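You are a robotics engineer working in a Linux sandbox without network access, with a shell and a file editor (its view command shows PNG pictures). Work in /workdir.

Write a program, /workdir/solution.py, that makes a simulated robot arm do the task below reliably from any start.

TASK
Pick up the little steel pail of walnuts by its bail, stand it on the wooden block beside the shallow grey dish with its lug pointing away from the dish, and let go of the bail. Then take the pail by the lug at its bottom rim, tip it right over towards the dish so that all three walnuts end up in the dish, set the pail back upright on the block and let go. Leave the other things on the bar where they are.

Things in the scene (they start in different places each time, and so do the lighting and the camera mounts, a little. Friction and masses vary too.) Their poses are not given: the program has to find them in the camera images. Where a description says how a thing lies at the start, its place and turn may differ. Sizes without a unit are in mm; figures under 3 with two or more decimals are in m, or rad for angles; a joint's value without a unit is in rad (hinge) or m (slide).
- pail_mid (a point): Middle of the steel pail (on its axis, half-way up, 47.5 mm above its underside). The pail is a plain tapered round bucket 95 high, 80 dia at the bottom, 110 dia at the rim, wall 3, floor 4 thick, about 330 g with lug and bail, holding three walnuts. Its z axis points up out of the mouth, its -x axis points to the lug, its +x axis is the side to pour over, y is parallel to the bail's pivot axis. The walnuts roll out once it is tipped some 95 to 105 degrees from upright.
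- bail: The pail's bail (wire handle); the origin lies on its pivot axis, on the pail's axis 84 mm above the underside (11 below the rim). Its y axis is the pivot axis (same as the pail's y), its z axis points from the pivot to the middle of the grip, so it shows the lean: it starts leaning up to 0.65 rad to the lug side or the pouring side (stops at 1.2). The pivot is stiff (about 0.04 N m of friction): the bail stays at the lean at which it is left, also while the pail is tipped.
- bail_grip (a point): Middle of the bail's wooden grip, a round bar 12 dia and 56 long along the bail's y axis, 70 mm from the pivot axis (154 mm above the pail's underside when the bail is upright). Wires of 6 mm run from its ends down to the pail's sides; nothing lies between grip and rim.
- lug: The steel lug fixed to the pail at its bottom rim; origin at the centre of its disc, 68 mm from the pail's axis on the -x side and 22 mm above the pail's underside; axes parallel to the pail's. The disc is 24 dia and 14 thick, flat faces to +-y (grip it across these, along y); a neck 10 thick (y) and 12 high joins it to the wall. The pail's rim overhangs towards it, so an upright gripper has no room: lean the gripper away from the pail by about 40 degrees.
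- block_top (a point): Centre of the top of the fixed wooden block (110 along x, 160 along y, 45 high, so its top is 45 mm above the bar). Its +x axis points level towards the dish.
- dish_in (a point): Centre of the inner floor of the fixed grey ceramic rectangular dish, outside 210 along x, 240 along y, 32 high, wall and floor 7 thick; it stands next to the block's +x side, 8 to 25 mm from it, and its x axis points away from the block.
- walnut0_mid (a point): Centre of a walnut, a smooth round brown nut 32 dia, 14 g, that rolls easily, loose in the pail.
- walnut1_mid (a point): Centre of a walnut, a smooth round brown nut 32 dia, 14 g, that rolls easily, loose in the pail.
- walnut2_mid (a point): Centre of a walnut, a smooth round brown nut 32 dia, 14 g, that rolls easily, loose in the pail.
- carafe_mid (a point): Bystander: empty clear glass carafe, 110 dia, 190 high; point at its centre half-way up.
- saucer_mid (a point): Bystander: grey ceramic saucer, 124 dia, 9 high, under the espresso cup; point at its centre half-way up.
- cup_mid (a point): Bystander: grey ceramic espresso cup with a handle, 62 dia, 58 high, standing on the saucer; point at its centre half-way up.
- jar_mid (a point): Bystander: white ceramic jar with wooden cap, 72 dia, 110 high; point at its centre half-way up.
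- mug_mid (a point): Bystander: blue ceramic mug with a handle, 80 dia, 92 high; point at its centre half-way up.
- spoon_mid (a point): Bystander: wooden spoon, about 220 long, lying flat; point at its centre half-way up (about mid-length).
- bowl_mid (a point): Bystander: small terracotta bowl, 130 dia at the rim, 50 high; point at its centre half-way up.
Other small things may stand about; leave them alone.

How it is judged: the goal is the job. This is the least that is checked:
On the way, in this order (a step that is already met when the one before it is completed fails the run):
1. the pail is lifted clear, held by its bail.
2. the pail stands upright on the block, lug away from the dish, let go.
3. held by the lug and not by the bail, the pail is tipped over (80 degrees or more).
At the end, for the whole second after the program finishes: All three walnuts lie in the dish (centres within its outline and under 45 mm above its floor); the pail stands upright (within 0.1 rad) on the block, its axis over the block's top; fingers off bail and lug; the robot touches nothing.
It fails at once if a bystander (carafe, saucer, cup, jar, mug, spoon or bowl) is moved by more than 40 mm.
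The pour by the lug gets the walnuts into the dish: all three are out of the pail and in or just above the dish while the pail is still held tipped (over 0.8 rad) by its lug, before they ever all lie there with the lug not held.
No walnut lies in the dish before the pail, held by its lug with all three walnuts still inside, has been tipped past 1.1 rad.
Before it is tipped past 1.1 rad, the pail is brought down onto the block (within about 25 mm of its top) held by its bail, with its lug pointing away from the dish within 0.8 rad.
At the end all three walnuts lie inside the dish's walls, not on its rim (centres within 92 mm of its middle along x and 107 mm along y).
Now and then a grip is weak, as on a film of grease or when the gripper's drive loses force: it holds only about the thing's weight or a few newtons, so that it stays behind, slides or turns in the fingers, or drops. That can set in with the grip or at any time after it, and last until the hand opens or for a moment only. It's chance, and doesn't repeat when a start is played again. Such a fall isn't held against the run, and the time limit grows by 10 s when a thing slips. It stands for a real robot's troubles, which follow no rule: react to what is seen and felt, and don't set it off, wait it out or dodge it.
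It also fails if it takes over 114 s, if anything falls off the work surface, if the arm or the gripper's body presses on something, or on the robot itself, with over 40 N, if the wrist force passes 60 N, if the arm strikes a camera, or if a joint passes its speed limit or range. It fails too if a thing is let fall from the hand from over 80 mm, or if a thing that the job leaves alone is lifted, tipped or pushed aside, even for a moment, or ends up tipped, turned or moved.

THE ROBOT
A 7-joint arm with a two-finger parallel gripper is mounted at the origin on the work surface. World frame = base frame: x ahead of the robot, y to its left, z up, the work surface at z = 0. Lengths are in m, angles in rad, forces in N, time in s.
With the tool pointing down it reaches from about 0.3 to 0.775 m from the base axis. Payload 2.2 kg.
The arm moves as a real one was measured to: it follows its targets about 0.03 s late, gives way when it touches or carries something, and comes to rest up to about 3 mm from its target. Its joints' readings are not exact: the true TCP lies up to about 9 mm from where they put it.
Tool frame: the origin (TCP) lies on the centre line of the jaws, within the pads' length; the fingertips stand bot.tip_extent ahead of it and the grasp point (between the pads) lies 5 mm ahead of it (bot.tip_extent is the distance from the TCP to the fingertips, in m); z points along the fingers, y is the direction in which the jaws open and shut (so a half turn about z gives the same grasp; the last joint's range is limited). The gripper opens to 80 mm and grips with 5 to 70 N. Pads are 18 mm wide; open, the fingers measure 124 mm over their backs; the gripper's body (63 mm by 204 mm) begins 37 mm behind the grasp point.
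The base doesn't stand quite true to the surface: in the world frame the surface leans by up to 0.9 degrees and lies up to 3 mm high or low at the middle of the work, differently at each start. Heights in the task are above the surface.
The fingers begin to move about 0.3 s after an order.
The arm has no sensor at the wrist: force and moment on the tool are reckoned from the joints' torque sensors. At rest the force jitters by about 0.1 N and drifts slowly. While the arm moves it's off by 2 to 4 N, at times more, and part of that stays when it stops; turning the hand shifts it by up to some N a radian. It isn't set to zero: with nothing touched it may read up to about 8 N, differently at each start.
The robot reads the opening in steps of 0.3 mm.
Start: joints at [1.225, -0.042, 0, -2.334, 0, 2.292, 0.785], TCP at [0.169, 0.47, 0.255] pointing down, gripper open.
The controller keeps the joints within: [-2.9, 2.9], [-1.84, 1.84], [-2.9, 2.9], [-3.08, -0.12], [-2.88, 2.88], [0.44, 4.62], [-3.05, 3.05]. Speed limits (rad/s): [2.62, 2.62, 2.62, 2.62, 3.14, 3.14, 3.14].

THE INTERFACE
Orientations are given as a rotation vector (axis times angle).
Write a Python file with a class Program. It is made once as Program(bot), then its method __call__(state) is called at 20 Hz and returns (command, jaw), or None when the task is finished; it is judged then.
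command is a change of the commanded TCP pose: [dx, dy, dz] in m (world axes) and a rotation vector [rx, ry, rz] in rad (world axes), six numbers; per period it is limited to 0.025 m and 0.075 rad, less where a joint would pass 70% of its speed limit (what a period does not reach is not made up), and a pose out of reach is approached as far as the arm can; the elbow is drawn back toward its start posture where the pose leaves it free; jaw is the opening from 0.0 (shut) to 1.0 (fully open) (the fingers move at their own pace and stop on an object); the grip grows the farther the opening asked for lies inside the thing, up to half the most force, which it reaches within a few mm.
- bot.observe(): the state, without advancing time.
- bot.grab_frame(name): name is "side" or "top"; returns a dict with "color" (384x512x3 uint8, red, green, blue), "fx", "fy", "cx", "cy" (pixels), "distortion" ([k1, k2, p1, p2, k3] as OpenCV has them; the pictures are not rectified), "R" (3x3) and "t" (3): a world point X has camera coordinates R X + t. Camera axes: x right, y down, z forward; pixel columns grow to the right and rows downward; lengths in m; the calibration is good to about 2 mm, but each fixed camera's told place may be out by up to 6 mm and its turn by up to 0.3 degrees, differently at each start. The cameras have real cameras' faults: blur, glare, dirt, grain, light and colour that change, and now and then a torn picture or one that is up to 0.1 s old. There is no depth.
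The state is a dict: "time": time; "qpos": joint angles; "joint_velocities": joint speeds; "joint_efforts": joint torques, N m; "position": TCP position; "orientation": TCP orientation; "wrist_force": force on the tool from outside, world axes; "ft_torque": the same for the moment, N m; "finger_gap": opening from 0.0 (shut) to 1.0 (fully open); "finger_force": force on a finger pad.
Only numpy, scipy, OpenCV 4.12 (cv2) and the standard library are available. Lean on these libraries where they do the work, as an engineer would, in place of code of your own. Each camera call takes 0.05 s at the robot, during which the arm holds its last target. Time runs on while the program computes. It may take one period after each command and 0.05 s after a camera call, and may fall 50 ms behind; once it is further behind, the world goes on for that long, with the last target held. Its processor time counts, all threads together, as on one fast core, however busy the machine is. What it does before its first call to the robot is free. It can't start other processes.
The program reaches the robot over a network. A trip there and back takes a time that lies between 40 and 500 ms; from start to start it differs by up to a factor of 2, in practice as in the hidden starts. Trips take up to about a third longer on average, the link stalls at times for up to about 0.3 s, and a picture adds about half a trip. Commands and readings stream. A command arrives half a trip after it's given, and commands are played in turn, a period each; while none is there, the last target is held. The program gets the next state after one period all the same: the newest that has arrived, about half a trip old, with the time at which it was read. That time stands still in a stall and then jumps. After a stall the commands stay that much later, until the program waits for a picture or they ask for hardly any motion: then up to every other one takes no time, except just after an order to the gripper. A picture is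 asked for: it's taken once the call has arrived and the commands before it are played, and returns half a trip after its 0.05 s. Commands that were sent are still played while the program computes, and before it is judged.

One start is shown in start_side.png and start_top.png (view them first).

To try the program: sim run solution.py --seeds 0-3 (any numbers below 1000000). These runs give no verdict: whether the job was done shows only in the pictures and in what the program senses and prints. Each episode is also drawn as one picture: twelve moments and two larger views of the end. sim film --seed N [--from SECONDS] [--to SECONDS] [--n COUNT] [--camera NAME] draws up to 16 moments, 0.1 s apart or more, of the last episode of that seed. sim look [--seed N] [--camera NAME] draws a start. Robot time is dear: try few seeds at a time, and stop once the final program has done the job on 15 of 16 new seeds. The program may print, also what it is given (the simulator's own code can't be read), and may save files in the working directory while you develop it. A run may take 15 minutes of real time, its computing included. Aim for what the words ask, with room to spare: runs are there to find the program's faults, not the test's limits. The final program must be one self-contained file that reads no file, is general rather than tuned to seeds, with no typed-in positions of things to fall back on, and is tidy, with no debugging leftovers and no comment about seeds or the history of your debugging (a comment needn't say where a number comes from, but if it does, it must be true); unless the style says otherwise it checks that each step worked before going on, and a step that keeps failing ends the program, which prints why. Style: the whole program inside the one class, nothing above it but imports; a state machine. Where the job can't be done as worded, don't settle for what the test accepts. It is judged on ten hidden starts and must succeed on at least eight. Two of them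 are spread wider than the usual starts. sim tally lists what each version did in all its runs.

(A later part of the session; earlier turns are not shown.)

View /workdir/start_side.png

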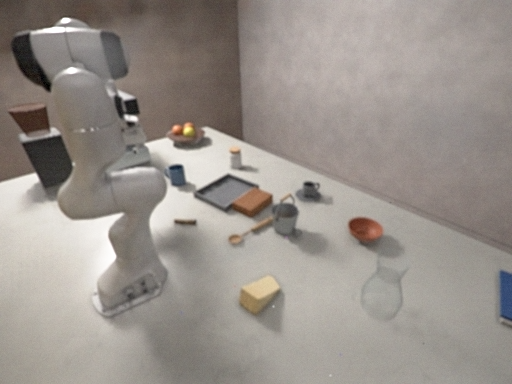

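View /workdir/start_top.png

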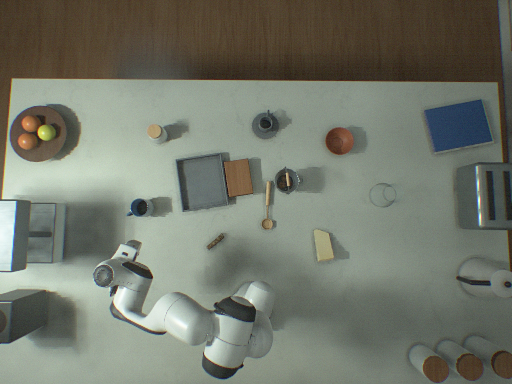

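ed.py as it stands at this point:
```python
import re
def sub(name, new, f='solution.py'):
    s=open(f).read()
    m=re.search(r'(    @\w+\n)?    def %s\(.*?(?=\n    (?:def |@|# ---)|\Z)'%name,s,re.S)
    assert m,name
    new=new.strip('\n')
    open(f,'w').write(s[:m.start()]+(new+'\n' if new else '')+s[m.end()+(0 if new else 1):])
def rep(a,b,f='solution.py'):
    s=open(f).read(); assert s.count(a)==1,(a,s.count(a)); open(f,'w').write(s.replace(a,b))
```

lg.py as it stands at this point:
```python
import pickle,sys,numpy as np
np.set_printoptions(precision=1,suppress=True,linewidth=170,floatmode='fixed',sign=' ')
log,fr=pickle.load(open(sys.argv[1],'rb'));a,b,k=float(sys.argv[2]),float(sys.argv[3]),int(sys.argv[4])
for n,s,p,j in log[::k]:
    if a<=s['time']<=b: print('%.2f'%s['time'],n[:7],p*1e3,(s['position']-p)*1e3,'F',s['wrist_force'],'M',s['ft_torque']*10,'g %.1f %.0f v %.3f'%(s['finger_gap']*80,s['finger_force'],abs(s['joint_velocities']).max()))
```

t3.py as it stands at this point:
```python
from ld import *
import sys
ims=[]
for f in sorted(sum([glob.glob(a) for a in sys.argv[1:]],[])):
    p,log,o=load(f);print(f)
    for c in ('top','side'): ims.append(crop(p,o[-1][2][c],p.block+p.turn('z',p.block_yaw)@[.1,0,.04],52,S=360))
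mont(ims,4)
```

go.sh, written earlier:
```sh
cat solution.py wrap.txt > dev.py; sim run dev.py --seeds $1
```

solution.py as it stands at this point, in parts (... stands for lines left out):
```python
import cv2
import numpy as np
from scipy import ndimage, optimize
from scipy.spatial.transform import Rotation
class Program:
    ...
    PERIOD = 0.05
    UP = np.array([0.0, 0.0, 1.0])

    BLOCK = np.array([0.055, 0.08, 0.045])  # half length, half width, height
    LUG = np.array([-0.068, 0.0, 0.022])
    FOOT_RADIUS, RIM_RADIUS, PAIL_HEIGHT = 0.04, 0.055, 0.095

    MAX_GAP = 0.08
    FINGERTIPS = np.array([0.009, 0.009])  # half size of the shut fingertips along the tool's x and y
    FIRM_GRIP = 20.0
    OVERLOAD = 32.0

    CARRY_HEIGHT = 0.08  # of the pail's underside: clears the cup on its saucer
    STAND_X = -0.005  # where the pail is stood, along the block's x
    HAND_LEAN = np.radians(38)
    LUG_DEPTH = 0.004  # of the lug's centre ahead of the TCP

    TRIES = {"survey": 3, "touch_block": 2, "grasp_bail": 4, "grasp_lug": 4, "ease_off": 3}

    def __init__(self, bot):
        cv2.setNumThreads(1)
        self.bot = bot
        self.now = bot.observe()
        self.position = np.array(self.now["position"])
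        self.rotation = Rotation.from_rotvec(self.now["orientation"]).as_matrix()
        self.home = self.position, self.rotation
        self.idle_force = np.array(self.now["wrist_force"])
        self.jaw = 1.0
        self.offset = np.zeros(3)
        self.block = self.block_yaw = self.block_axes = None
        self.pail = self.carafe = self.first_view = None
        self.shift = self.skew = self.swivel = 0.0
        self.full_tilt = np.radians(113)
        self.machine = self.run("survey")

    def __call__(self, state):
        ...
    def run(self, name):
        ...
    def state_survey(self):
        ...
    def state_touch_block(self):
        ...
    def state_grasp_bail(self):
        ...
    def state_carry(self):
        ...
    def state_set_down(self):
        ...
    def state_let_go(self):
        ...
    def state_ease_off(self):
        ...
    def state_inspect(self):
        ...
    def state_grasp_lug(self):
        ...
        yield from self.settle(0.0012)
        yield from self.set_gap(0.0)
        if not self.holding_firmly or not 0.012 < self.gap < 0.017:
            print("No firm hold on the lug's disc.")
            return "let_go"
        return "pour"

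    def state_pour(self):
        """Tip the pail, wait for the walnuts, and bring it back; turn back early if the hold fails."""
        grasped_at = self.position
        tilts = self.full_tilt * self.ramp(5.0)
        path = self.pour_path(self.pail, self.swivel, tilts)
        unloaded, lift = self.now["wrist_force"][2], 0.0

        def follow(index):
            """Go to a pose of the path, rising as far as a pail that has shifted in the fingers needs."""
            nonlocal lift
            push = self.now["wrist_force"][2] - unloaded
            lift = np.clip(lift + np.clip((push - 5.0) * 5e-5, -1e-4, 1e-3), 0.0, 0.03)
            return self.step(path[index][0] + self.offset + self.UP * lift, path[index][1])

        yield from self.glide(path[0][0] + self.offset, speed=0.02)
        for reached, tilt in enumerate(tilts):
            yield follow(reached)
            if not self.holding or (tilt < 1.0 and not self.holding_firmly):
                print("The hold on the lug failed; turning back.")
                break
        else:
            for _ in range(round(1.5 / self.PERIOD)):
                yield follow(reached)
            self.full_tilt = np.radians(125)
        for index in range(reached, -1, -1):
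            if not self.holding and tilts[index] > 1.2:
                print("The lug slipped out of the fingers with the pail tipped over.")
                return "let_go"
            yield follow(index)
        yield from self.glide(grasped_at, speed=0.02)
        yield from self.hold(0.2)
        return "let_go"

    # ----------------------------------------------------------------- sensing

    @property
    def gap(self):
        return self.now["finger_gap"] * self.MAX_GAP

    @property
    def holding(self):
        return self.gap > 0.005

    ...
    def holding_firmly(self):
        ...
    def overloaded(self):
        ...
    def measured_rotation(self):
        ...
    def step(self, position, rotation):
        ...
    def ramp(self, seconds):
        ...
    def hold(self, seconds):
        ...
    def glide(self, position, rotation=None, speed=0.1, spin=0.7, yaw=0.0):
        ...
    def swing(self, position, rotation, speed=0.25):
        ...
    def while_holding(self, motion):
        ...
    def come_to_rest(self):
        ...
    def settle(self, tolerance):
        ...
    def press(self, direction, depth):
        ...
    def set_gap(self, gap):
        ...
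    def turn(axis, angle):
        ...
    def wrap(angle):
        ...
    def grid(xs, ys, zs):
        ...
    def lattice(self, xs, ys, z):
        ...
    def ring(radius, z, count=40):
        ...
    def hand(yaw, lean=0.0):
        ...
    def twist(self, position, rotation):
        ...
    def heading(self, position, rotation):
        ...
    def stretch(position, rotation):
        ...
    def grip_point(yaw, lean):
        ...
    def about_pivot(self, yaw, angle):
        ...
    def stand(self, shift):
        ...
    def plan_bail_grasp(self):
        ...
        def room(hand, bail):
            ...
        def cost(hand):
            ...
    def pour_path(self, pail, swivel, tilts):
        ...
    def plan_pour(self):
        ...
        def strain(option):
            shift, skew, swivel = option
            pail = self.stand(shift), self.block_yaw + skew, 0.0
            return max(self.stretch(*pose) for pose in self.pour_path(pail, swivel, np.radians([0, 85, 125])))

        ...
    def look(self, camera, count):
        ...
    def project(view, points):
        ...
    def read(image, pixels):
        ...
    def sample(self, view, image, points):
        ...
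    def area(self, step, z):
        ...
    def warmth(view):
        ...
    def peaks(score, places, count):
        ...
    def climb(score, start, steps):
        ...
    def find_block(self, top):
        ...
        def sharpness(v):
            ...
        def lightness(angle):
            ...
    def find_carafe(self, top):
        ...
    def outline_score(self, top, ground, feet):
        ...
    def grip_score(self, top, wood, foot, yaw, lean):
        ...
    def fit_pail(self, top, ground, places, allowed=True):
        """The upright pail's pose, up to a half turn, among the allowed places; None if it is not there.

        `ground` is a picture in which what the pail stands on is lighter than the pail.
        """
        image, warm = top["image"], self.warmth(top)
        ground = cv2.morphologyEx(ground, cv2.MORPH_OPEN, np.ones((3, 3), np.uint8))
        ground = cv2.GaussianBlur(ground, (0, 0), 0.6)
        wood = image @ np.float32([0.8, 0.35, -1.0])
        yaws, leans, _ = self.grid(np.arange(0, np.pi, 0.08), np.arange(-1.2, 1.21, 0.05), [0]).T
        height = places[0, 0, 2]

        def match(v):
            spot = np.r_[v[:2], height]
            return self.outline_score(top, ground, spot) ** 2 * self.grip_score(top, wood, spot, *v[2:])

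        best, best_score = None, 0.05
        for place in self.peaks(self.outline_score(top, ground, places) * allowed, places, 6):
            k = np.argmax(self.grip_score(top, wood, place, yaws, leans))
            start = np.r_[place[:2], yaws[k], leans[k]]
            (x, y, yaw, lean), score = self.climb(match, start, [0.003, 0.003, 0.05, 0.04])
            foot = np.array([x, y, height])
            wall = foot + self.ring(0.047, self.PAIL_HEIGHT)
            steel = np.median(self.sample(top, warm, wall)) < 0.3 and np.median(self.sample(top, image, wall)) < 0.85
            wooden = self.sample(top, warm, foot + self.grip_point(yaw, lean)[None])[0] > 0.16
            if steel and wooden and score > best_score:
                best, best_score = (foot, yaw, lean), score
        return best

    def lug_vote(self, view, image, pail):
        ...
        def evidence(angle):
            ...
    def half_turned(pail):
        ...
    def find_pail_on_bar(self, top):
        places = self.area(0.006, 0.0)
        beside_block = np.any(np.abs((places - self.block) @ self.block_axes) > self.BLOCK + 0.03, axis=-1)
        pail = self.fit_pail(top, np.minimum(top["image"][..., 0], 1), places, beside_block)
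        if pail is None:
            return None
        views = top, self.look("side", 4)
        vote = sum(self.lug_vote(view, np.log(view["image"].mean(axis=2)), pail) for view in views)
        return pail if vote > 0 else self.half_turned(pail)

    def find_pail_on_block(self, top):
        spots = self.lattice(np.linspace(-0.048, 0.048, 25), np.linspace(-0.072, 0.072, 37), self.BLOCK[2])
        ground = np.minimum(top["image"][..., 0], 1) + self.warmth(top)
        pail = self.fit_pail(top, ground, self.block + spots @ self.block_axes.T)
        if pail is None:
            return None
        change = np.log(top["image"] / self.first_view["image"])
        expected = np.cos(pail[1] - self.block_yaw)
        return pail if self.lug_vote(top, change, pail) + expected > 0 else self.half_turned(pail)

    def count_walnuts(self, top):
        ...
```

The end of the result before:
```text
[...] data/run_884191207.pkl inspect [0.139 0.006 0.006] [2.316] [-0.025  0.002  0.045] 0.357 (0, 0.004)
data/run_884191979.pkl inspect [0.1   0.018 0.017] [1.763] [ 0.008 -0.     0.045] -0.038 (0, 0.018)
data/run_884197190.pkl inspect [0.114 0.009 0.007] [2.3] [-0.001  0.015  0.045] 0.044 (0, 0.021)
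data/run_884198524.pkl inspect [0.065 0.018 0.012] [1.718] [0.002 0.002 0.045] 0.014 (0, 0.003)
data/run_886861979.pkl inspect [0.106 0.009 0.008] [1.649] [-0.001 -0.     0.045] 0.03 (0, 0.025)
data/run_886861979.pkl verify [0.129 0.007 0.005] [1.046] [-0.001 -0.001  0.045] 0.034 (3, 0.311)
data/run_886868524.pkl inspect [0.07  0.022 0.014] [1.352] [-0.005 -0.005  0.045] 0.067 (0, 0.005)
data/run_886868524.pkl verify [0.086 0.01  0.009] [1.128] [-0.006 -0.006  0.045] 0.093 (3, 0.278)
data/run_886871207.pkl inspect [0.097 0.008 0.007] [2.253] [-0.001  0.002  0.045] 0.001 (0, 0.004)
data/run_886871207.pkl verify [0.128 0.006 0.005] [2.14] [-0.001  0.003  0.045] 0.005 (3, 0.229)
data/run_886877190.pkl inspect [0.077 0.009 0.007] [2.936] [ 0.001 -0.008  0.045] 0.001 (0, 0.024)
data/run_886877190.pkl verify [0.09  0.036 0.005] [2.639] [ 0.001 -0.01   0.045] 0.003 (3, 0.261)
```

```bash
cd /workdir; cat > e4.py <<'E'
from ed import *
rep("        ground = cv2.morphologyEx(ground, cv2.MORPH_OPEN, np.ones((3, 3), np.uint8))\n","")
rep('        pail = self.fit_pail(top, np.minimum(top["image"][..., 0], 1), places, beside_block)','''        no_glints = cv2.morphologyEx(np.minimum(top["image"][..., 0], 1), cv2.MORPH_OPEN, np.ones((3, 3), np.uint8))
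        pail = self.fit_pail(top, no_glints, places, beside_block)''')
rep("None, 0.05\n","None, 0.04\n")
rep('''        if pail is None:
            return None
        change''','''        if pail is None or np.any(np.abs((pail[0] - self.block) @ self.block_axes)[:2] > self.BLOCK[:2]):
            return None
        change''')
E
python3 e4.py; sh go.sh 2-5
```

```text
seed 2: ran (59.64 s, 0.64 s of it while the program computed)
  peaks (forces smoothed over 0.04 s; joint_speed as a share of its limit): {'wrist_N': 18.39, 'joint_speed': 0.56}
  printed:
    data/run_144401979.pkl
    [0.0 survey] off [0. 0. 0.] pail (array([-0.2525,  0.0067,  0.    ]), array([-0.1318, -0.2429]))
    [0.0 touch_block] off [-0.01   -0.0018  0.0037] pail (array([-0.2525,  0.0067,  0.    ]), array([-0.1318, -0.2429]))
    [15.5 grasp_bail] [20.9 carry] [23.5 set_down] [26.1 let_go] [27.9 inspect] off [-0.01   -0.0018  0.0037] pail (array([-0.0047,  0.0009,  0.045 ]), array([0.0178, 0.0155]))
    [32.2 grasp_lug] [38.5 pour] [50.8 let_go] [52.6 inspect] Done: three walnuts lie in the dish and the pail stands on the block.
    off [-0.01   -0.0018  0.0037] pail (array([-0.0057,  0.0059,  0.045 ]), array([0.037 , 0.0326]))
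seed 3: ran (64.7 s, 0.62 s of it while the program computed)
  peaks (forces smoothed over 0.04 s; joint_speed as a share of its limit): {'wrist_N': 19.61, 'joint_speed': 0.48}
  printed:
    data/run_144401207.pkl
    [0.0 survey] off [0. 0. 0.] pail (array([-0.4123,  0.1062,  0.    ]), array([1.3752, 0.507 ]))
    [0.0 touch_block] off [-0.0013  0.0026  0.0025] pail (array([-0.4123,  0.1062,  0.    ]), array([1.3752, 0.507 ]))
    [17.3 grasp_bail] [23.2 carry] [27.0 set_down] [29.6 let_go] [31.6 inspect] off [-0.0013  0.0026  0.0025] pail (array([-0.0089,  0.0068,  0.045 ]), array([-0.018 ,  0.0611]))
    [36.1 grasp_lug] [43.0 pour] [55.3 let_go] [57.2 inspect] Done: three walnuts lie in the dish and the pail stands on the block.
    off [-0.0013  0.0026  0.0025] pail (array([-0.0085,  0.0123,  0.045 ]), array([-0.0099,  0.0609]))
seed 4: ran (66.98 s, 0.6 s of it while the program computed)
  peaks (forces smoothed over 0.04 s; joint_speed as a share of its limit): {'wrist_N': 16.38, 'joint_speed': 0.53}
  printed:
    data/run_144407190.pkl
    [0.0 survey] off [0. 0. 0.] pail (array([-0.2483,  0.0408,  0.    ]), array([ 3.1205, -0.0053]))
    [0.0 touch_block] off [ 0.0052 -0.0009  0.0086] pail (array([-0.2483,  0.0408,  0.    ]), array([ 3.1205, -0.0053]))
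    [18.0 grasp_bail] [23.3 carry] [28.1 set_down] [31.0 let_go] [32.7 inspect] off [ 0.0052 -0.0009  0.0086] pail (array([-0.0057,  0.0054,  0.045 ]), array([-0.0373,  0.0428]))
    [37.5 grasp_lug] [44.7 pour] [57.0 let_go] [58.9 inspect] Done: three walnuts lie in the dish and the pail stands on the block.
    off [ 0.0052 -0.0009  0.0086] pail (array([-0.0067,  0.0082,  0.045 ]), array([-0.0341,  0.0546]))
seed 5: ran (65.23 s, 0.65 s of it while the program computed)
  peaks (forces smoothed over 0.04 s; joint_speed as a share of its limit): {'wrist_N': 18.74, 'joint_speed': 0.53}
  printed:
    data/run_144408524.pkl
    [0.0 survey] off [0. 0. 0.] pail (array([-0.2175,  0.0507,  0.    ]), array([-1.8495,  0.2385]))
    [0.0 touch_block] off [ 0.0006 -0.0026  0.0047] pail (array([-0.2175,  0.0507,  0.    ]), array([-1.8495,  0.2385]))
    [18.2 grasp_bail] [22.8 carry] [26.0 set_down] [28.8 let_go] [30.7 inspect] off [ 0.0006 -0.0026  0.0047] pail (array([-0.006 ,  0.0019,  0.045 ]), array([0.0929, 0.0146]))
    [35.8 grasp_lug] [43.0 pour] [55.3 let_go] [57.3 inspect] Done: three walnuts lie in the dish and the pail stands on the block.
    off [ 0.0006 -0.0026  0.0047] pail (array([-0.0045,  0.0061,  0.045 ]), array([ 0.1162, -0.0082]))
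seed 2 drawn, picture: /workdir/pics/film_54_2.png
seed 3 drawn, picture: /workdir/pics/film_54_3.png
seed 4 drawn, picture: /workdir/pics/film_54_4.png
seed 5 drawn, picture: /workdir/pics/film_54_5.png
4 run
```

```bash
cd /workdir; sed -i 's/np.array(\[0.009, 0.009\])/np.array([0.009, 0.0145])/' solution.py; cat > fault.txt <<'E'
_Q = Program
class Program(_Q):
    # (state, first tick, ticks, gap in mm)
    F = FAULTS
    def __call__(s, st):
        if not hasattr(s, 'k'):
            s.k = 0; s.f = s.F[s.fn[-8:-4]]; s.over = False; s.ff = []; print('FAULT', s.f)
        n, a, d, g = s.f
        on = s.cur == n and not s.over and a <= s.k < a + d
        if on: s.ff.append(st['finger_force']); st = dict(st, finger_force=35.0 if st['finger_gap'] > .1 else 0.)
        r = super().__call__(st)
        if s.cur == n: s.k += 1
        elif s.k and not s.over: s.over = True; print('ff', np.round(s.ff[::15], 1))
        return (r[0], g / 80) if r and on else r
E
cat > gf.sh <<'E'
(cat solution.py wrap.txt; sed "s/FAULTS/$2/" fault.txt) > devf.py; sim run devf.py --seeds $1
E
sh gf.sh 2-5 "{'1979':('pour',15,999,13.7),'1207':('carry',36,6,20),'7190':('pour',36,8,20),'8524':('pour',90,8,20)}"
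```

```text
seed 2: ran (60.09 s, 0.66 s of it while the program computed)
  peaks (forces smoothed over 0.04 s; joint_speed as a share of its limit): {'wrist_N': 18.37, 'joint_speed': 0.56}
  printed:
    data/run_148171979.pkl
    FAULT ('pour', 15, 999, 13.7)
    [0.0 survey] off [0. 0. 0.] pail (array([-0.2525,  0.0067,  0.    ]), array([-0.1318, -0.2429]))
    [0.0 touch_block] off [-0.0046 -0.0032  0.0037] pail (array([-0.2525,  0.0067,  0.    ]), array([-0.1318, -0.2429]))
    [16.0 grasp_bail] [21.5 carry] [24.2 set_down] [26.8 let_go] [28.6 inspect] off [-0.0046 -0.0032  0.0037] pail (array([-0.0073,  0.0005,  0.045 ]), array([0.008 , 0.0508]))
    [33.0 grasp_lug] [39.2 pour] [51.4 let_go] ff [34.9 30.1  7.4  7.4  7.4  7.6  7.4  7.4  7.4  7.4  7.5  7.4  7.4  7.4  7.4  7.4]
    [53.3 inspect] Done: three walnuts lie in the dish and the pail stands on the block.
    off [-0.0046 -0.0032  0.0037] pail (array([-0.0069,  0.0003,  0.045 ]), array([0.0097, 0.0422]))
seed 3: ran (83.38 s, 1.13 s of it while the program computed)
  peaks (forces smoothed over 0.04 s; joint_speed as a share of its limit): {'wrist_N': 17.87, 'joint_speed': 0.48}
  printed:
    data/run_148171207.pkl
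    FAULT ('carry', 36, 6, 20)
    [0.0 survey] off [0. 0. 0.] pail (array([-0.4123,  0.1062,  0.    ]), array([1.3752, 0.507 ]))
    [0.0 touch_block] off [0.0042 0.0028 0.0025] pail (array([-0.4123,  0.1062,  0.    ]), array([1.3752, 0.507 ]))
    [17.8 grasp_bail] [23.7 carry] The bail slipped out of the fingers.
    [26.8 let_go] ff [35.]
    [28.8 inspect] off [0.0042 0.0028 0.0025] pail (array([-0.2733,  0.0433,  0.    ]), array([0.7008, 0.1817]))
    [35.8 grasp_bail] [42.6 carry] [45.4 set_down] [48.3 let_go] [50.4 inspect] off [0.0042 0.0028 0.0025] pail (array([-0.0046,  0.001 ,  0.045 ]), array([-0.0172, -0.0027]))
    [54.8 grasp_lug] [61.4 pour] [73.8 let_go] [75.7 inspect] Done: three walnuts lie in the dish and the pail stands on the block.
    off [0.0042 0.0028 0.0025] pail (array([-0.0067,  0.0008,  0.045 ]), array([-0.0213,  0.0259]))
seed 4: ran (104.35 s, 0.82 s of it while the program computed)
  peaks (forces smoothed over 0.04 s; joint_speed as a share of its limit): {'wrist_N': 16.38, 'joint_speed': 0.52}
  printed:
    data/run_148177190.pkl
    FAULT ('pour', 36, 8, 20)
    [0.0 survey] off [0. 0. 0.] pail (array([-0.2483,  0.0408,  0.    ]), array([ 3.1205, -0.0053]))
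    [0.0 touch_block] off [ 0.0105 -0.0024  0.0086] pail (array([-0.2483,  0.0408,  0.    ]), array([ 3.1205, -0.0053]))
    [18.5 grasp_bail] [23.9 carry] [28.7 set_down] [31.6 let_go] [33.4 inspect] off [ 0.0105 -0.0024  0.0086] pail (array([-0.0049, -0.005 ,  0.045 ]), array([-0.0238,  0.0242]))
    [38.4 grasp_lug] [45.4 pour] The hold on the lug failed; turning back.
    [50.7 let_go] ff [34.9]
    [52.6 inspect] off [ 0.0105 -0.0024  0.0086] pail (array([ 0.0419, -0.0047,  0.045 ]), array([ 0.0515, -0.0872]))
    [58.8 grasp_bail] [64.9 carry] [65.7 set_down] [68.3 let_go] [70.1 inspect] off [ 0.0105 -0.0024  0.0086] pail (array([-0.0033,  0.0011,  0.045 ]), array([-0.0285, -0.0056]))
    [75.0 grasp_lug] [82.3 pour] [94.6 let_go] [96.5 inspect] Done: three walnuts lie in the dish and the pail stands on the block.
    off [ 0.0105 -0.0024  0.0086] pail (array([-0.0036, -0.0019,  0.045 ]), array([-0.0261, -0.0078]))
seed 5: ran (65.82 s, 0.57 s of it while the program computed)
  peaks (forces smoothed over 0.04 s; joint_speed as a share of its limit): {'wrist_N': 18.74, 'joint_speed': 0.53}
  printed:
    data/run_148178524.pkl
    FAULT ('pour', 90, 8, 20)
    [0.0 survey] off [0. 0. 0.] pail (array([-0.2175,  0.0507,  0.    ]), array([-1.8495,  0.2385]))
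    [0.0 touch_block] off [ 0.006  -0.0034  0.0047] pail (array([-0.2175,  0.0507,  0.    ]), array([-1.8495,  0.2385]))
    [18.9 grasp_bail] [23.4 carry] [26.6 set_down] [29.3 let_go] [31.2 inspect] off [ 0.006  -0.0034  0.0047] pail (array([-0.0096, -0.0049,  0.045 ]), array([0.0087, 0.0721]))
    [36.4 grasp_lug] [43.6 pour] [55.9 let_go] ff [34.7]
    [57.9 inspect] Done: three walnuts lie in the dish and the pail stands on the block.
    off [ 0.006  -0.0034  0.0047] pail (array([-0.007 , -0.0053,  0.045 ]), array([-0.024,  0.183]))
seed 2 drawn, picture: /workdir/pics/film_58_2.png
seed 3 drawn, picture: /workdir/pics/film_58_3.png
seed 4 drawn, picture: /workdir/pics/film_58_4.png
seed 5 drawn, picture: /workdir/pics/film_58_5.png
4 run
```

```bash
cd /workdir; python3 lg.py data/run_148177190.pkl 46.5 52 3; sim film --seed 4 --from 47 --to 51.5 --n 16; python3 t3.py 'data/run_14817*'
```

View /workdir/z.png

```text
46.52 pour [ 636.2 -134.9   94.5] [ -0.4  -3.1 -11.6] F [-2.7 -0.6 -5.3] M [-14.9   8.8   1.1] g 13.8 35 v 0.139
46.66 pour [ 636.8 -133.0   99.7] [ -0.6  -4.0 -13.9] F [-2.1 -0.5 -5.0] M [-14.4   7.6   0.8] g 13.8 35 v 0.186
46.80 pour [ 637.5 -130.6  105.4] [ -0.8  -5.3 -16.0] F [-1.4 -1.2 -4.8] M [-14.9   6.6   0.2] g 13.8 35 v 0.233
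46.97 pour [ 638.3 -127.6  111.7] [ -1.1  -6.5 -17.0] F [-1.1 -2.1 -5.1] M [-15.8   5.8  -0.8] g 13.8 35 v 0.289
47.12 pour [ 639.4 -123.9  118.4] [ -1.5  -8.1 -18.3] F [-2.4 -2.3 -5.2] M [-15.2   7.3  -0.9] g 13.8 35 v 0.342
47.22 pour [ 640.7 -119.4  125.2] [ -2.3 -10.7 -21.1] F [-2.3 -1.1 -5.7] M [-12.6   7.2  -0.5] g 13.8 35 v 0.381
47.40 pour [ 642.2 -114.1  132.1] [ -2.7 -12.0 -20.2] F [-2.5 -1.6 -4.5] M [-11.5   6.9  -0.9] g 13.8 35 v 0.444
47.54 pour [ 643.9 -108.0  138.8] [ -3.3 -13.7 -20.9] F [-2.0 -0.7 -4.7] M [-10.3   6.0  -0.8] g 13.8 35 v 0.258
47.72 pour [ 645.8 -101.2  145.3] [ -4.5 -18.5 -21.6] F [-2.9 -1.4 -3.8] M [-6.0  6.3 -0.4] g 13.8 35 v 0.566
47.82 pour [648.0 -93.6 151.2] [ -5.0 -21.3 -21.8] F [-1.8 -1.1 -4.5] M [-7.3  4.6 -0.9] g 13.8 35 v 0.589
47.99 pour [648.0 -93.6 151.2] [ -3.5 -13.2 -14.2] F [-1.9 -1.2 -1.5] M [-2.6  3.4 -1.0] g 17.0 0 v 0.592
48.17 pour [ 645.8 -101.2  145.3] [ 0.1  0.8  0.1] F [-1.7 -2.8 -2.4] M [-3.7  2.9 -1.2] g 20.0 1 v 0.616
48.32 pour [ 643.9 -108.0  138.8] [  4.4  16.2  11.6] F [-1.5 -1.6 -2.5] M [ 0.0  2.1 -1.0] g 20.0 0 v 0.612
48.47 pour [ 642.2 -114.1  132.1] [  7.1  29.3  19.9] F [-0.2  3.4  0.4] M [ 4.0  0.5 -0.8] g 10.0 0 v 0.707
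48.60 pour [ 640.7 -119.4  125.2] [  5.1  15.9  20.9] F [-1.9 -1.4 -0.2] M [-1.2  2.5 -1.0] g 1.0 0 v 0.701
48.60 pour [ 639.4 -123.9  118.4] [  6.3  20.4  27.8] F [-1.9 -1.4 -0.2] M [-1.2  2.5 -1.0] g 1.0 0 v 0.701
48.92 pour [ 638.3 -127.6  111.7] [  3.8  14.5  20.6] F [-1.0  0.2 -0.9] M [-1.2  2.0 -0.2] g 0.5 0 v 0.386
49.04 pour [ 637.5 -130.6  105.4] [  3.3  12.2  23.0] F [-2.4  0.5  0.3] M [-2.4  4.6 -0.5] g 0.5 0 v 0.578
49.21 pour [ 636.8 -133.0   99.7] [  2.1  10.2  20.5] F [-2.2 -0.5  0.3] M [-5.0  4.4 -0.3] g 0.5 0 v 0.501
49.33 pour [ 636.2 -134.9   94.5] [  1.1   7.9  19.6] F [-1.7 -0.2 -1.5] M [-4.9  4.0  0.2] g 0.5 0 v 0.446
49.47 pour [ 635.9 -136.3   90.2] [  1.1   7.2  18.2] F [-1.8 -0.3 -0.6] M [-6.4  4.5  0.1] g 0.5 0 v 0.386
49.64 pour [ 635.6 -137.3   86.6] [  0.4   4.9  14.6] F [-1.3 -1.0  0.0] M [-8.0  4.2 -0.0] g 0.5 0 v 0.334
49.82 pour [ 635.4 -138.0   83.9] [-0.0  3.3 11.1] F [-2.5 -0.9 -0.7] M [-9.1  6.1  0.4] g 0.5 0 v 0.261
49.97 pour [ 635.3 -138.4   82.1] [-0.2  2.5  8.3] F [-2.2 -0.8 -0.6] M [-9.3  5.8  0.5] g 0.5 0 v 0.210
50.11 pour [ 635.2 -138.6   81.3] [-0.4  1.6  5.6] F [-2.0 -0.8 -0.5] M [-9.7  5.5  0.5] g 0.5 0 v 0.162
50.24 pour [ 635.2 -138.6   80.1] [-0.5  0.9  4.3] F [-2.7 -0.7 -1.7] M [-10.4   7.3   0.9] g 0.5 0 v 0.118
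50.39 pour [ 635.2 -138.6   78.8] [-0.5  0.5  3.5] F [-1.6 -0.1 -2.2] M [-9.8  5.7  0.8] g 0.5 0 v 0.074
50.57 pour [ 635.2 -138.6   78.8] [-0.5  0.2  2.3] F [-1.5 -0.4 -1.6] M [-10.3   5.5   0.6] g 0.5 0 v 0.030
50.71 let_go [ 635.2 -138.6   78.8] [-0.5  0.4  2.0] F [-1.6 -0.5 -1.6] M [-10.6   5.5   0.4] g 0.5 0 v 0.012
50.84 let_go [ 635.2 -138.6   78.8] [-0.6  0.8  0.5] F [-0.9 -1.2 -2.0] M [-11.8   4.6  -0.2] g 0.5 0 v 0.033
51.02 let_go [ 635.2 -138.6   78.8] [-0.4  0.6  0.0] F [-0.7 -1.1 -2.0] M [-11.5   4.5  -0.1] g 0.5 0 v 0.014
51.17 let_go [ 635.2 -138.6   78.8] [-0.2  0.7  0.3] F [-0.3 -0.7 -2.2] M [-11.3   4.1  -0.1] g 0.5 0 v 0.004
51.27 let_go [ 635.2 -138.6   78.8] [-0.2  0.7  0.4] F [-0.3 -0.6 -2.4] M [-10.9   4.2   0.1] g 0.5 0 v 0.007
51.45 let_go [ 635.2 -138.6   78.8] [-0.1  0.7  0.6] F [-0.8 -0.4 -2.2] M [-10.6   4.7   0.2] g 5.3 0 v 0.007
51.62 let_go [ 635.2 -138.6   78.8] [-0.1  0.7  0.5] F [-1.0 -0.5 -1.8] M [-10.7   4.7   0.2] g 21.0 0 v 0.007
51.77 let_go [ 635.2 -138.6   78.8] [-0.1  0.6  0.5] F [-0.9 -0.8 -1.8] M [-11.1   4.8   0.2] g 35.8 0 v 0.009
51.91 let_go [ 635.2 -138.6   78.8] [-0.1  0.6  0.5] F [-1.0 -0.7 -1.9] M [-10.9   4.7   0.1] g 48.3 0 v 0.007
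picture: /workdir/pics/part_2_4.png
data/run_148171207.pkl
Traceback (most recent call last):
  File "/workdir/t3.py", line 6, in <module>
    for c in ('top','side'): ims.append(crop(p,o[-1][2][c],p.block+p.turn('z',p.block_yaw)@[.1,0,.04],52,S=360))
                                               ~~~~~~~~^^^
KeyError: 'side'
```

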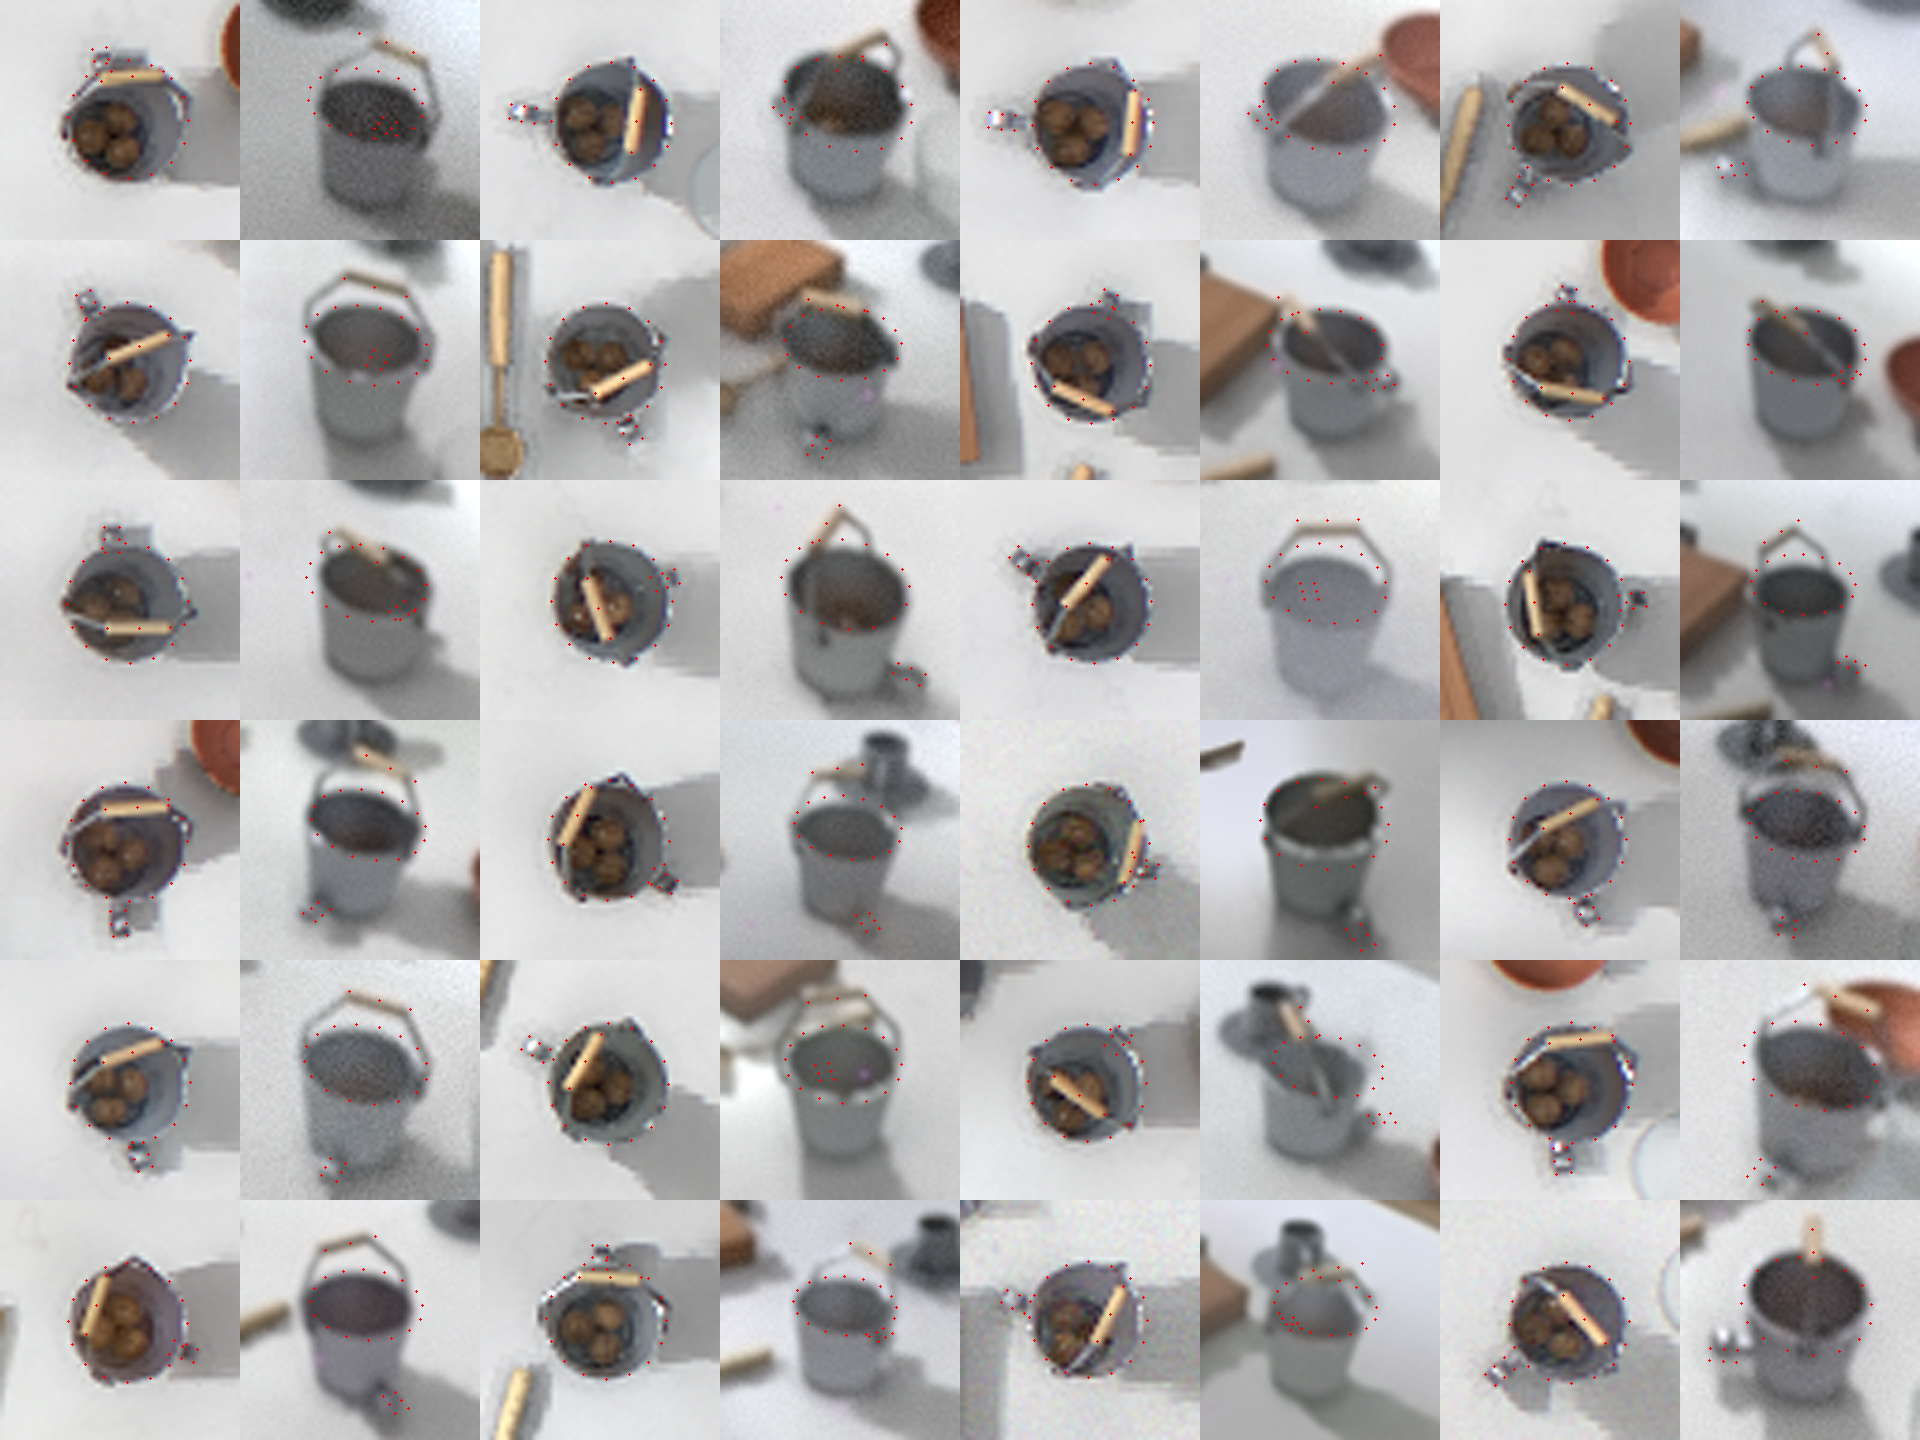

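```bash
cd /workdir; cat > e5.py <<'E'
from ed import *
sub('state_pour','''
    def state_pour(self):
        """Tip the pail, wait for the walnuts, and bring it back; turn back early if the hold fails."""
        grasped_at = self.position
        tilts = (self.REPEAT_TILT if self.poured else self.FIRST_TILT) * self.ramp(5.0)
        path = self.pour_path(self.pail, self.swivel, tilts)
        unloaded, lift, retreat = self.now["wrist_force"][2], 0.0, 0.0

        def follow(index):
            """Go to a pose of the path, giving room to a pail that has shifted in the fingers or left them."""
            nonlocal lift, retreat
            position, hand = path[index]
            push = self.now["wrist_force"][2] - unloaded
            lift = np.clip(lift + np.clip((push - 5.0) * 5e-5, -1e-4, 1e-3), 0.0, 0.03)
            if not self.holding:
                retreat = min(retreat + 0.004, 0.04)
            return self.step(position + self.offset + self.UP * lift - hand[:, 2] * retreat, hand)

        yield from self.glide(path[0][0] + self.offset, speed=0.02)
        for reached, tilt in enumerate(tilts):
            yield follow(reached)
            if not self.holding or (tilt < 1.0 and not self.holding_firmly):
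                print("The hold on the lug failed; turning back.")
                break
        else:
            self.poured = True
            for _ in range(round(1.5 / self.PERIOD)):
                yield follow(reached)
        for index in range(reached, -1, -1):
            if not self.holding and tilts[index] > 1.2:
                print("The lug slipped out of the fingers with the pail tipped over.")
                return "let_go"
            yield follow(index)
        if self.holding:
            yield from self.glide(grasped_at, speed=0.02)
            yield from self.hold(0.2)
        return "let_go"
''')
rep("        self.full_tilt = np.radians(113)\n","        self.poured = False\n")
rep("    LUG_DEPTH =","    FIRST_TILT, REPEAT_TILT = np.radians([115, 125])\n    LUG_DEPTH =")
rep("            return max(self.stretch(*pose) for pose in self.pour_path(pail, swivel, np.radians([0, 85, 125])))","            return max(self.stretch(*pose) for pose in self.pour_path(pail, swivel, [0.0, 1.5, self.REPEAT_TILT]))")
E
python3 e5.py; sed -i "s/for c in ('top','side'): ims/for c in ('top',): ims/" t3.py; sh go.sh 100-107 | grep -v drawn
```

```text
seed 100: ran (62.07 s, 0.62 s of it while the program computed)
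  peaks (forces smoothed over 0.04 s; joint_speed as a share of its limit): {'wrist_N': 13.22, 'joint_speed': 0.49}
  printed:
    data/run_151464850.pkl
    [0.0 survey] off [0. 0. 0.] pail (array([-0.2027,  0.0556,  0.    ]), array([0.1225, 0.4723]))
    [0.0 touch_block] off [0.0083 0.0075 0.0047] pail (array([-0.2027,  0.0556,  0.    ]), array([0.1225, 0.4723]))
    [16.3 grasp_bail] [21.7 carry] [24.1 set_down] [26.9 let_go] [28.6 inspect] off [0.0083 0.0075 0.0047] pail (array([-0.0045,  0.0023,  0.045 ]), array([-0.0368,  0.0215]))
    [33.0 grasp_lug] [40.1 pour] [52.4 let_go] [54.3 inspect] Done: three walnuts lie in the dish and the pail stands on the block.
    off [0.0083 0.0075 0.0047] pail (array([-0.007 , -0.0003,  0.045 ]), array([-0.0484,  0.0588]))
seed 101: ran (65.02 s, 0.58 s of it while the program computed)
  peaks (forces smoothed over 0.04 s; joint_speed as a share of its limit): {'wrist_N': 20.84, 'joint_speed': 0.54}
  printed:
    data/run_151461866.pkl
    [0.0 survey] off [0. 0. 0.] pail (array([-0.213 , -0.0133,  0.    ]), array([-2.93  ,  0.3768]))
    [0.0 touch_block] off [ 0.0024 -0.0011  0.0009] pail (array([-0.213 , -0.0133,  0.    ]), array([-2.93  ,  0.3768]))
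    [17.4 grasp_bail] [22.8 carry] [27.2 set_down] [30.2 let_go] [32.0 inspect] off [ 0.0024 -0.0011  0.0009] pail (array([-0.0075, -0.0046,  0.045 ]), array([-0.0154,  0.9584]))
    [37.1 grasp_lug] [43.7 pour] [56.0 let_go] [57.8 inspect] Done: three walnuts lie in the dish and the pail stands on the block.
    off [ 0.0024 -0.0011  0.0009] pail (array([-0.007 , -0.0043,  0.045 ]), array([0.0235, 0.0294]))
seed 102: ran (60.46 s, 0.53 s of it while the program computed)
  peaks (forces smoothed over 0.04 s; joint_speed as a share of its limit): {'wrist_N': 14.14, 'joint_speed': 0.47}
  printed:
    data/run_151462203.pkl
    [0.0 survey] off [0. 0. 0.] pail (array([-0.2649, -0.0603,  0.    ]), array([0.3016, 0.3133]))
    [0.0 touch_block] off [-0.0003 -0.0076  0.0048] pail (array([-0.2649, -0.0603,  0.    ]), array([0.3016, 0.3133]))
    [16.8 grasp_bail] [21.9 carry] [24.8 set_down] [27.6 let_go] [29.5 inspect] off [-0.0003 -0.0076  0.0048] pail (array([-0.0084,  0.0125,  0.045 ]), array([0.0011, 0.0706]))
    [33.5 grasp_lug] [39.8 pour] [52.0 let_go] [53.9 inspect] Done: three walnuts lie in the dish and the pail stands on the block.
    off [-0.0003 -0.0076  0.0048] pail (array([-0.0074,  0.0106,  0.045 ]), array([-0.0211,  0.0564]))
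seed 103: ran (62.88 s, 0.62 s of it while the program computed)
  peaks (forces smoothed over 0.04 s; joint_speed as a share of its limit): {'wrist_N': 22.41, 'joint_speed': 0.55}
  printed:
    data/run_151463203.pkl
    [0.0 survey] off [0. 0. 0.] pail (array([-0.344 ,  0.0282,  0.    ]), array([ 0.0226, -0.357 ]))
    [0.0 touch_block] off [ 0.0025 -0.0145  0.0004] pail (array([-0.344 ,  0.0282,  0.    ]), array([ 0.0226, -0.357 ]))
    [17.8 grasp_bail] [23.3 carry] [26.6 set_down] [29.8 let_go] [31.6 inspect] off [ 0.0025 -0.0145  0.0004] pail (array([-0.0044,  0.0002,  0.045 ]), array([0.028 , 0.0072]))
    [35.4 grasp_lug] [42.2 pour] [54.6 let_go] [56.4 inspect] Done: three walnuts lie in the dish and the pail stands on the block.
    off [ 0.0025 -0.0145  0.0004] pail (array([-0.0061,  0.0012,  0.045 ]), array([0.0639, 0.0233]))
seed 104: ran (65.04 s, 0.53 s of it while the program computed)
  peaks (forces smoothed over 0.04 s; joint_speed as a share of its limit): {'wrist_N': 17.65, 'joint_speed': 0.7}
  printed:
    data/run_151841844.pkl
    [0.0 survey] off [0. 0. 0.] pail (array([-0.2357, -0.0237,  0.    ]), array([2.8234, 0.5305]))
    [0.0 touch_block] off [ 0.0116 -0.004   0.0049] pail (array([-0.2357, -0.0237,  0.    ]), array([2.8234, 0.5305]))
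    [18.0 grasp_bail] [23.6 carry] [28.1 set_down] [30.5 let_go] [32.3 inspect] off [ 0.0116 -0.004   0.0049] pail (array([-0.0104, -0.005 ,  0.045 ]), array([-0.0123,  0.1215]))
    [36.6 grasp_lug] [43.1 pour] [55.5 let_go] [57.4 inspect] Done: three walnuts lie in the dish and the pail stands on the block.
    off [ 0.0116 -0.004   0.0049] pail (array([-0.011 , -0.0066,  0.045 ]), array([-0.0183,  0.1236]))
seed 105: ran (59.25 s, 0.55 s of it while the program computed)
  peaks (forces smoothed over 0.04 s; joint_speed as a share of its limit): {'wrist_N': 12.23, 'joint_speed': 0.58}
  printed:
    data/run_151844559.pkl
    [0.0 survey] off [0. 0. 0.] pail (array([-0.4138, -0.1032,  0.    ]), array([-2.2959, -0.178 ]))
    [0.0 touch_block] off [-0.0052 -0.0123  0.0079] pail (array([-0.4138, -0.1032,  0.    ]), array([-2.2959, -0.178 ]))
    [15.3 grasp_bail] [20.6 carry] [24.4 set_down] [27.5 let_go] [29.3 inspect] off [-0.0052 -0.0123  0.0079] pail (array([-0.0091, -0.0037,  0.045 ]), array([-0.0198,  0.0856]))
    [33.7 grasp_lug] [39.3 pour] [51.6 let_go] [53.3 inspect] Done: three walnuts lie in the dish and the pail stands on the block.
    off [-0.0052 -0.0123  0.0079] pail (array([-0.0091, -0.0047,  0.045 ]), array([-0.0107,  0.0825]))
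seed 106: ran (63.23 s, 0.66 s of it while the program computed)
  peaks (forces smoothed over 0.04 s; joint_speed as a share of its limit): {'wrist_N': 17.78, 'joint_speed': 0.54}
  printed:
    data/run_151873690.pkl
    [0.0 survey] off [0. 0. 0.] pail (array([-0.3868,  0.0181,  0.    ]), array([ 1.4285, -0.5006]))
    [0.0 touch_block] off [0.0043 0.0015 0.0049] pail (array([-0.3868,  0.0181,  0.    ]), array([ 1.4285, -0.5006]))
    [17.1 grasp_bail] [22.9 carry] [26.4 set_down] [29.1 let_go] [30.9 inspect] off [0.0043 0.0015 0.0049] pail (array([-0.0044, -0.0005,  0.045 ]), array([-0.0051,  0.0044]))
    [35.2 grasp_lug] [42.0 pour] [54.3 let_go] [56.2 inspect] Done: three walnuts lie in the dish and the pail stands on the block.
    off [0.0043 0.0015 0.0049] pail (array([-0.0048, -0.0005,  0.045 ]), array([-0.0061,  0.0113]))
seed 107: ran (63.49 s, 0.58 s of it while the program computed)
  peaks (forces smoothed over 0.04 s; joint_speed as a share of its limit): {'wrist_N': 16.03, 'joint_speed': 0.54}
  printed:
    data/run_151887279.pkl
    [0.0 survey] off [0. 0. 0.] pail (array([-0.2343, -0.0231,  0.    ]), array([-2.1683,  0.2647]))
    [0.0 touch_block] off [0.0035 0.0084 0.0044] pail (array([-0.2343, -0.0231,  0.    ]), array([-2.1683,  0.2647]))
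    [16.8 grasp_bail] [21.4 carry] [24.9 set_down] [28.2 let_go] [30.1 inspect] off [0.0035 0.0084 0.0044] pail (array([-0.0071, -0.0046,  0.045 ]), array([-0.0258,  0.0577]))
    [35.3 grasp_lug] [42.1 pour] [54.5 let_go] [56.3 inspect] Done: three walnuts lie in the dish and the pail stands on the block.
    off [0.0035 0.0084 0.0044] pail (array([-0.0089, -0.0058,  0.045 ]), array([-0.0548,  0.0719]))
8 run
```

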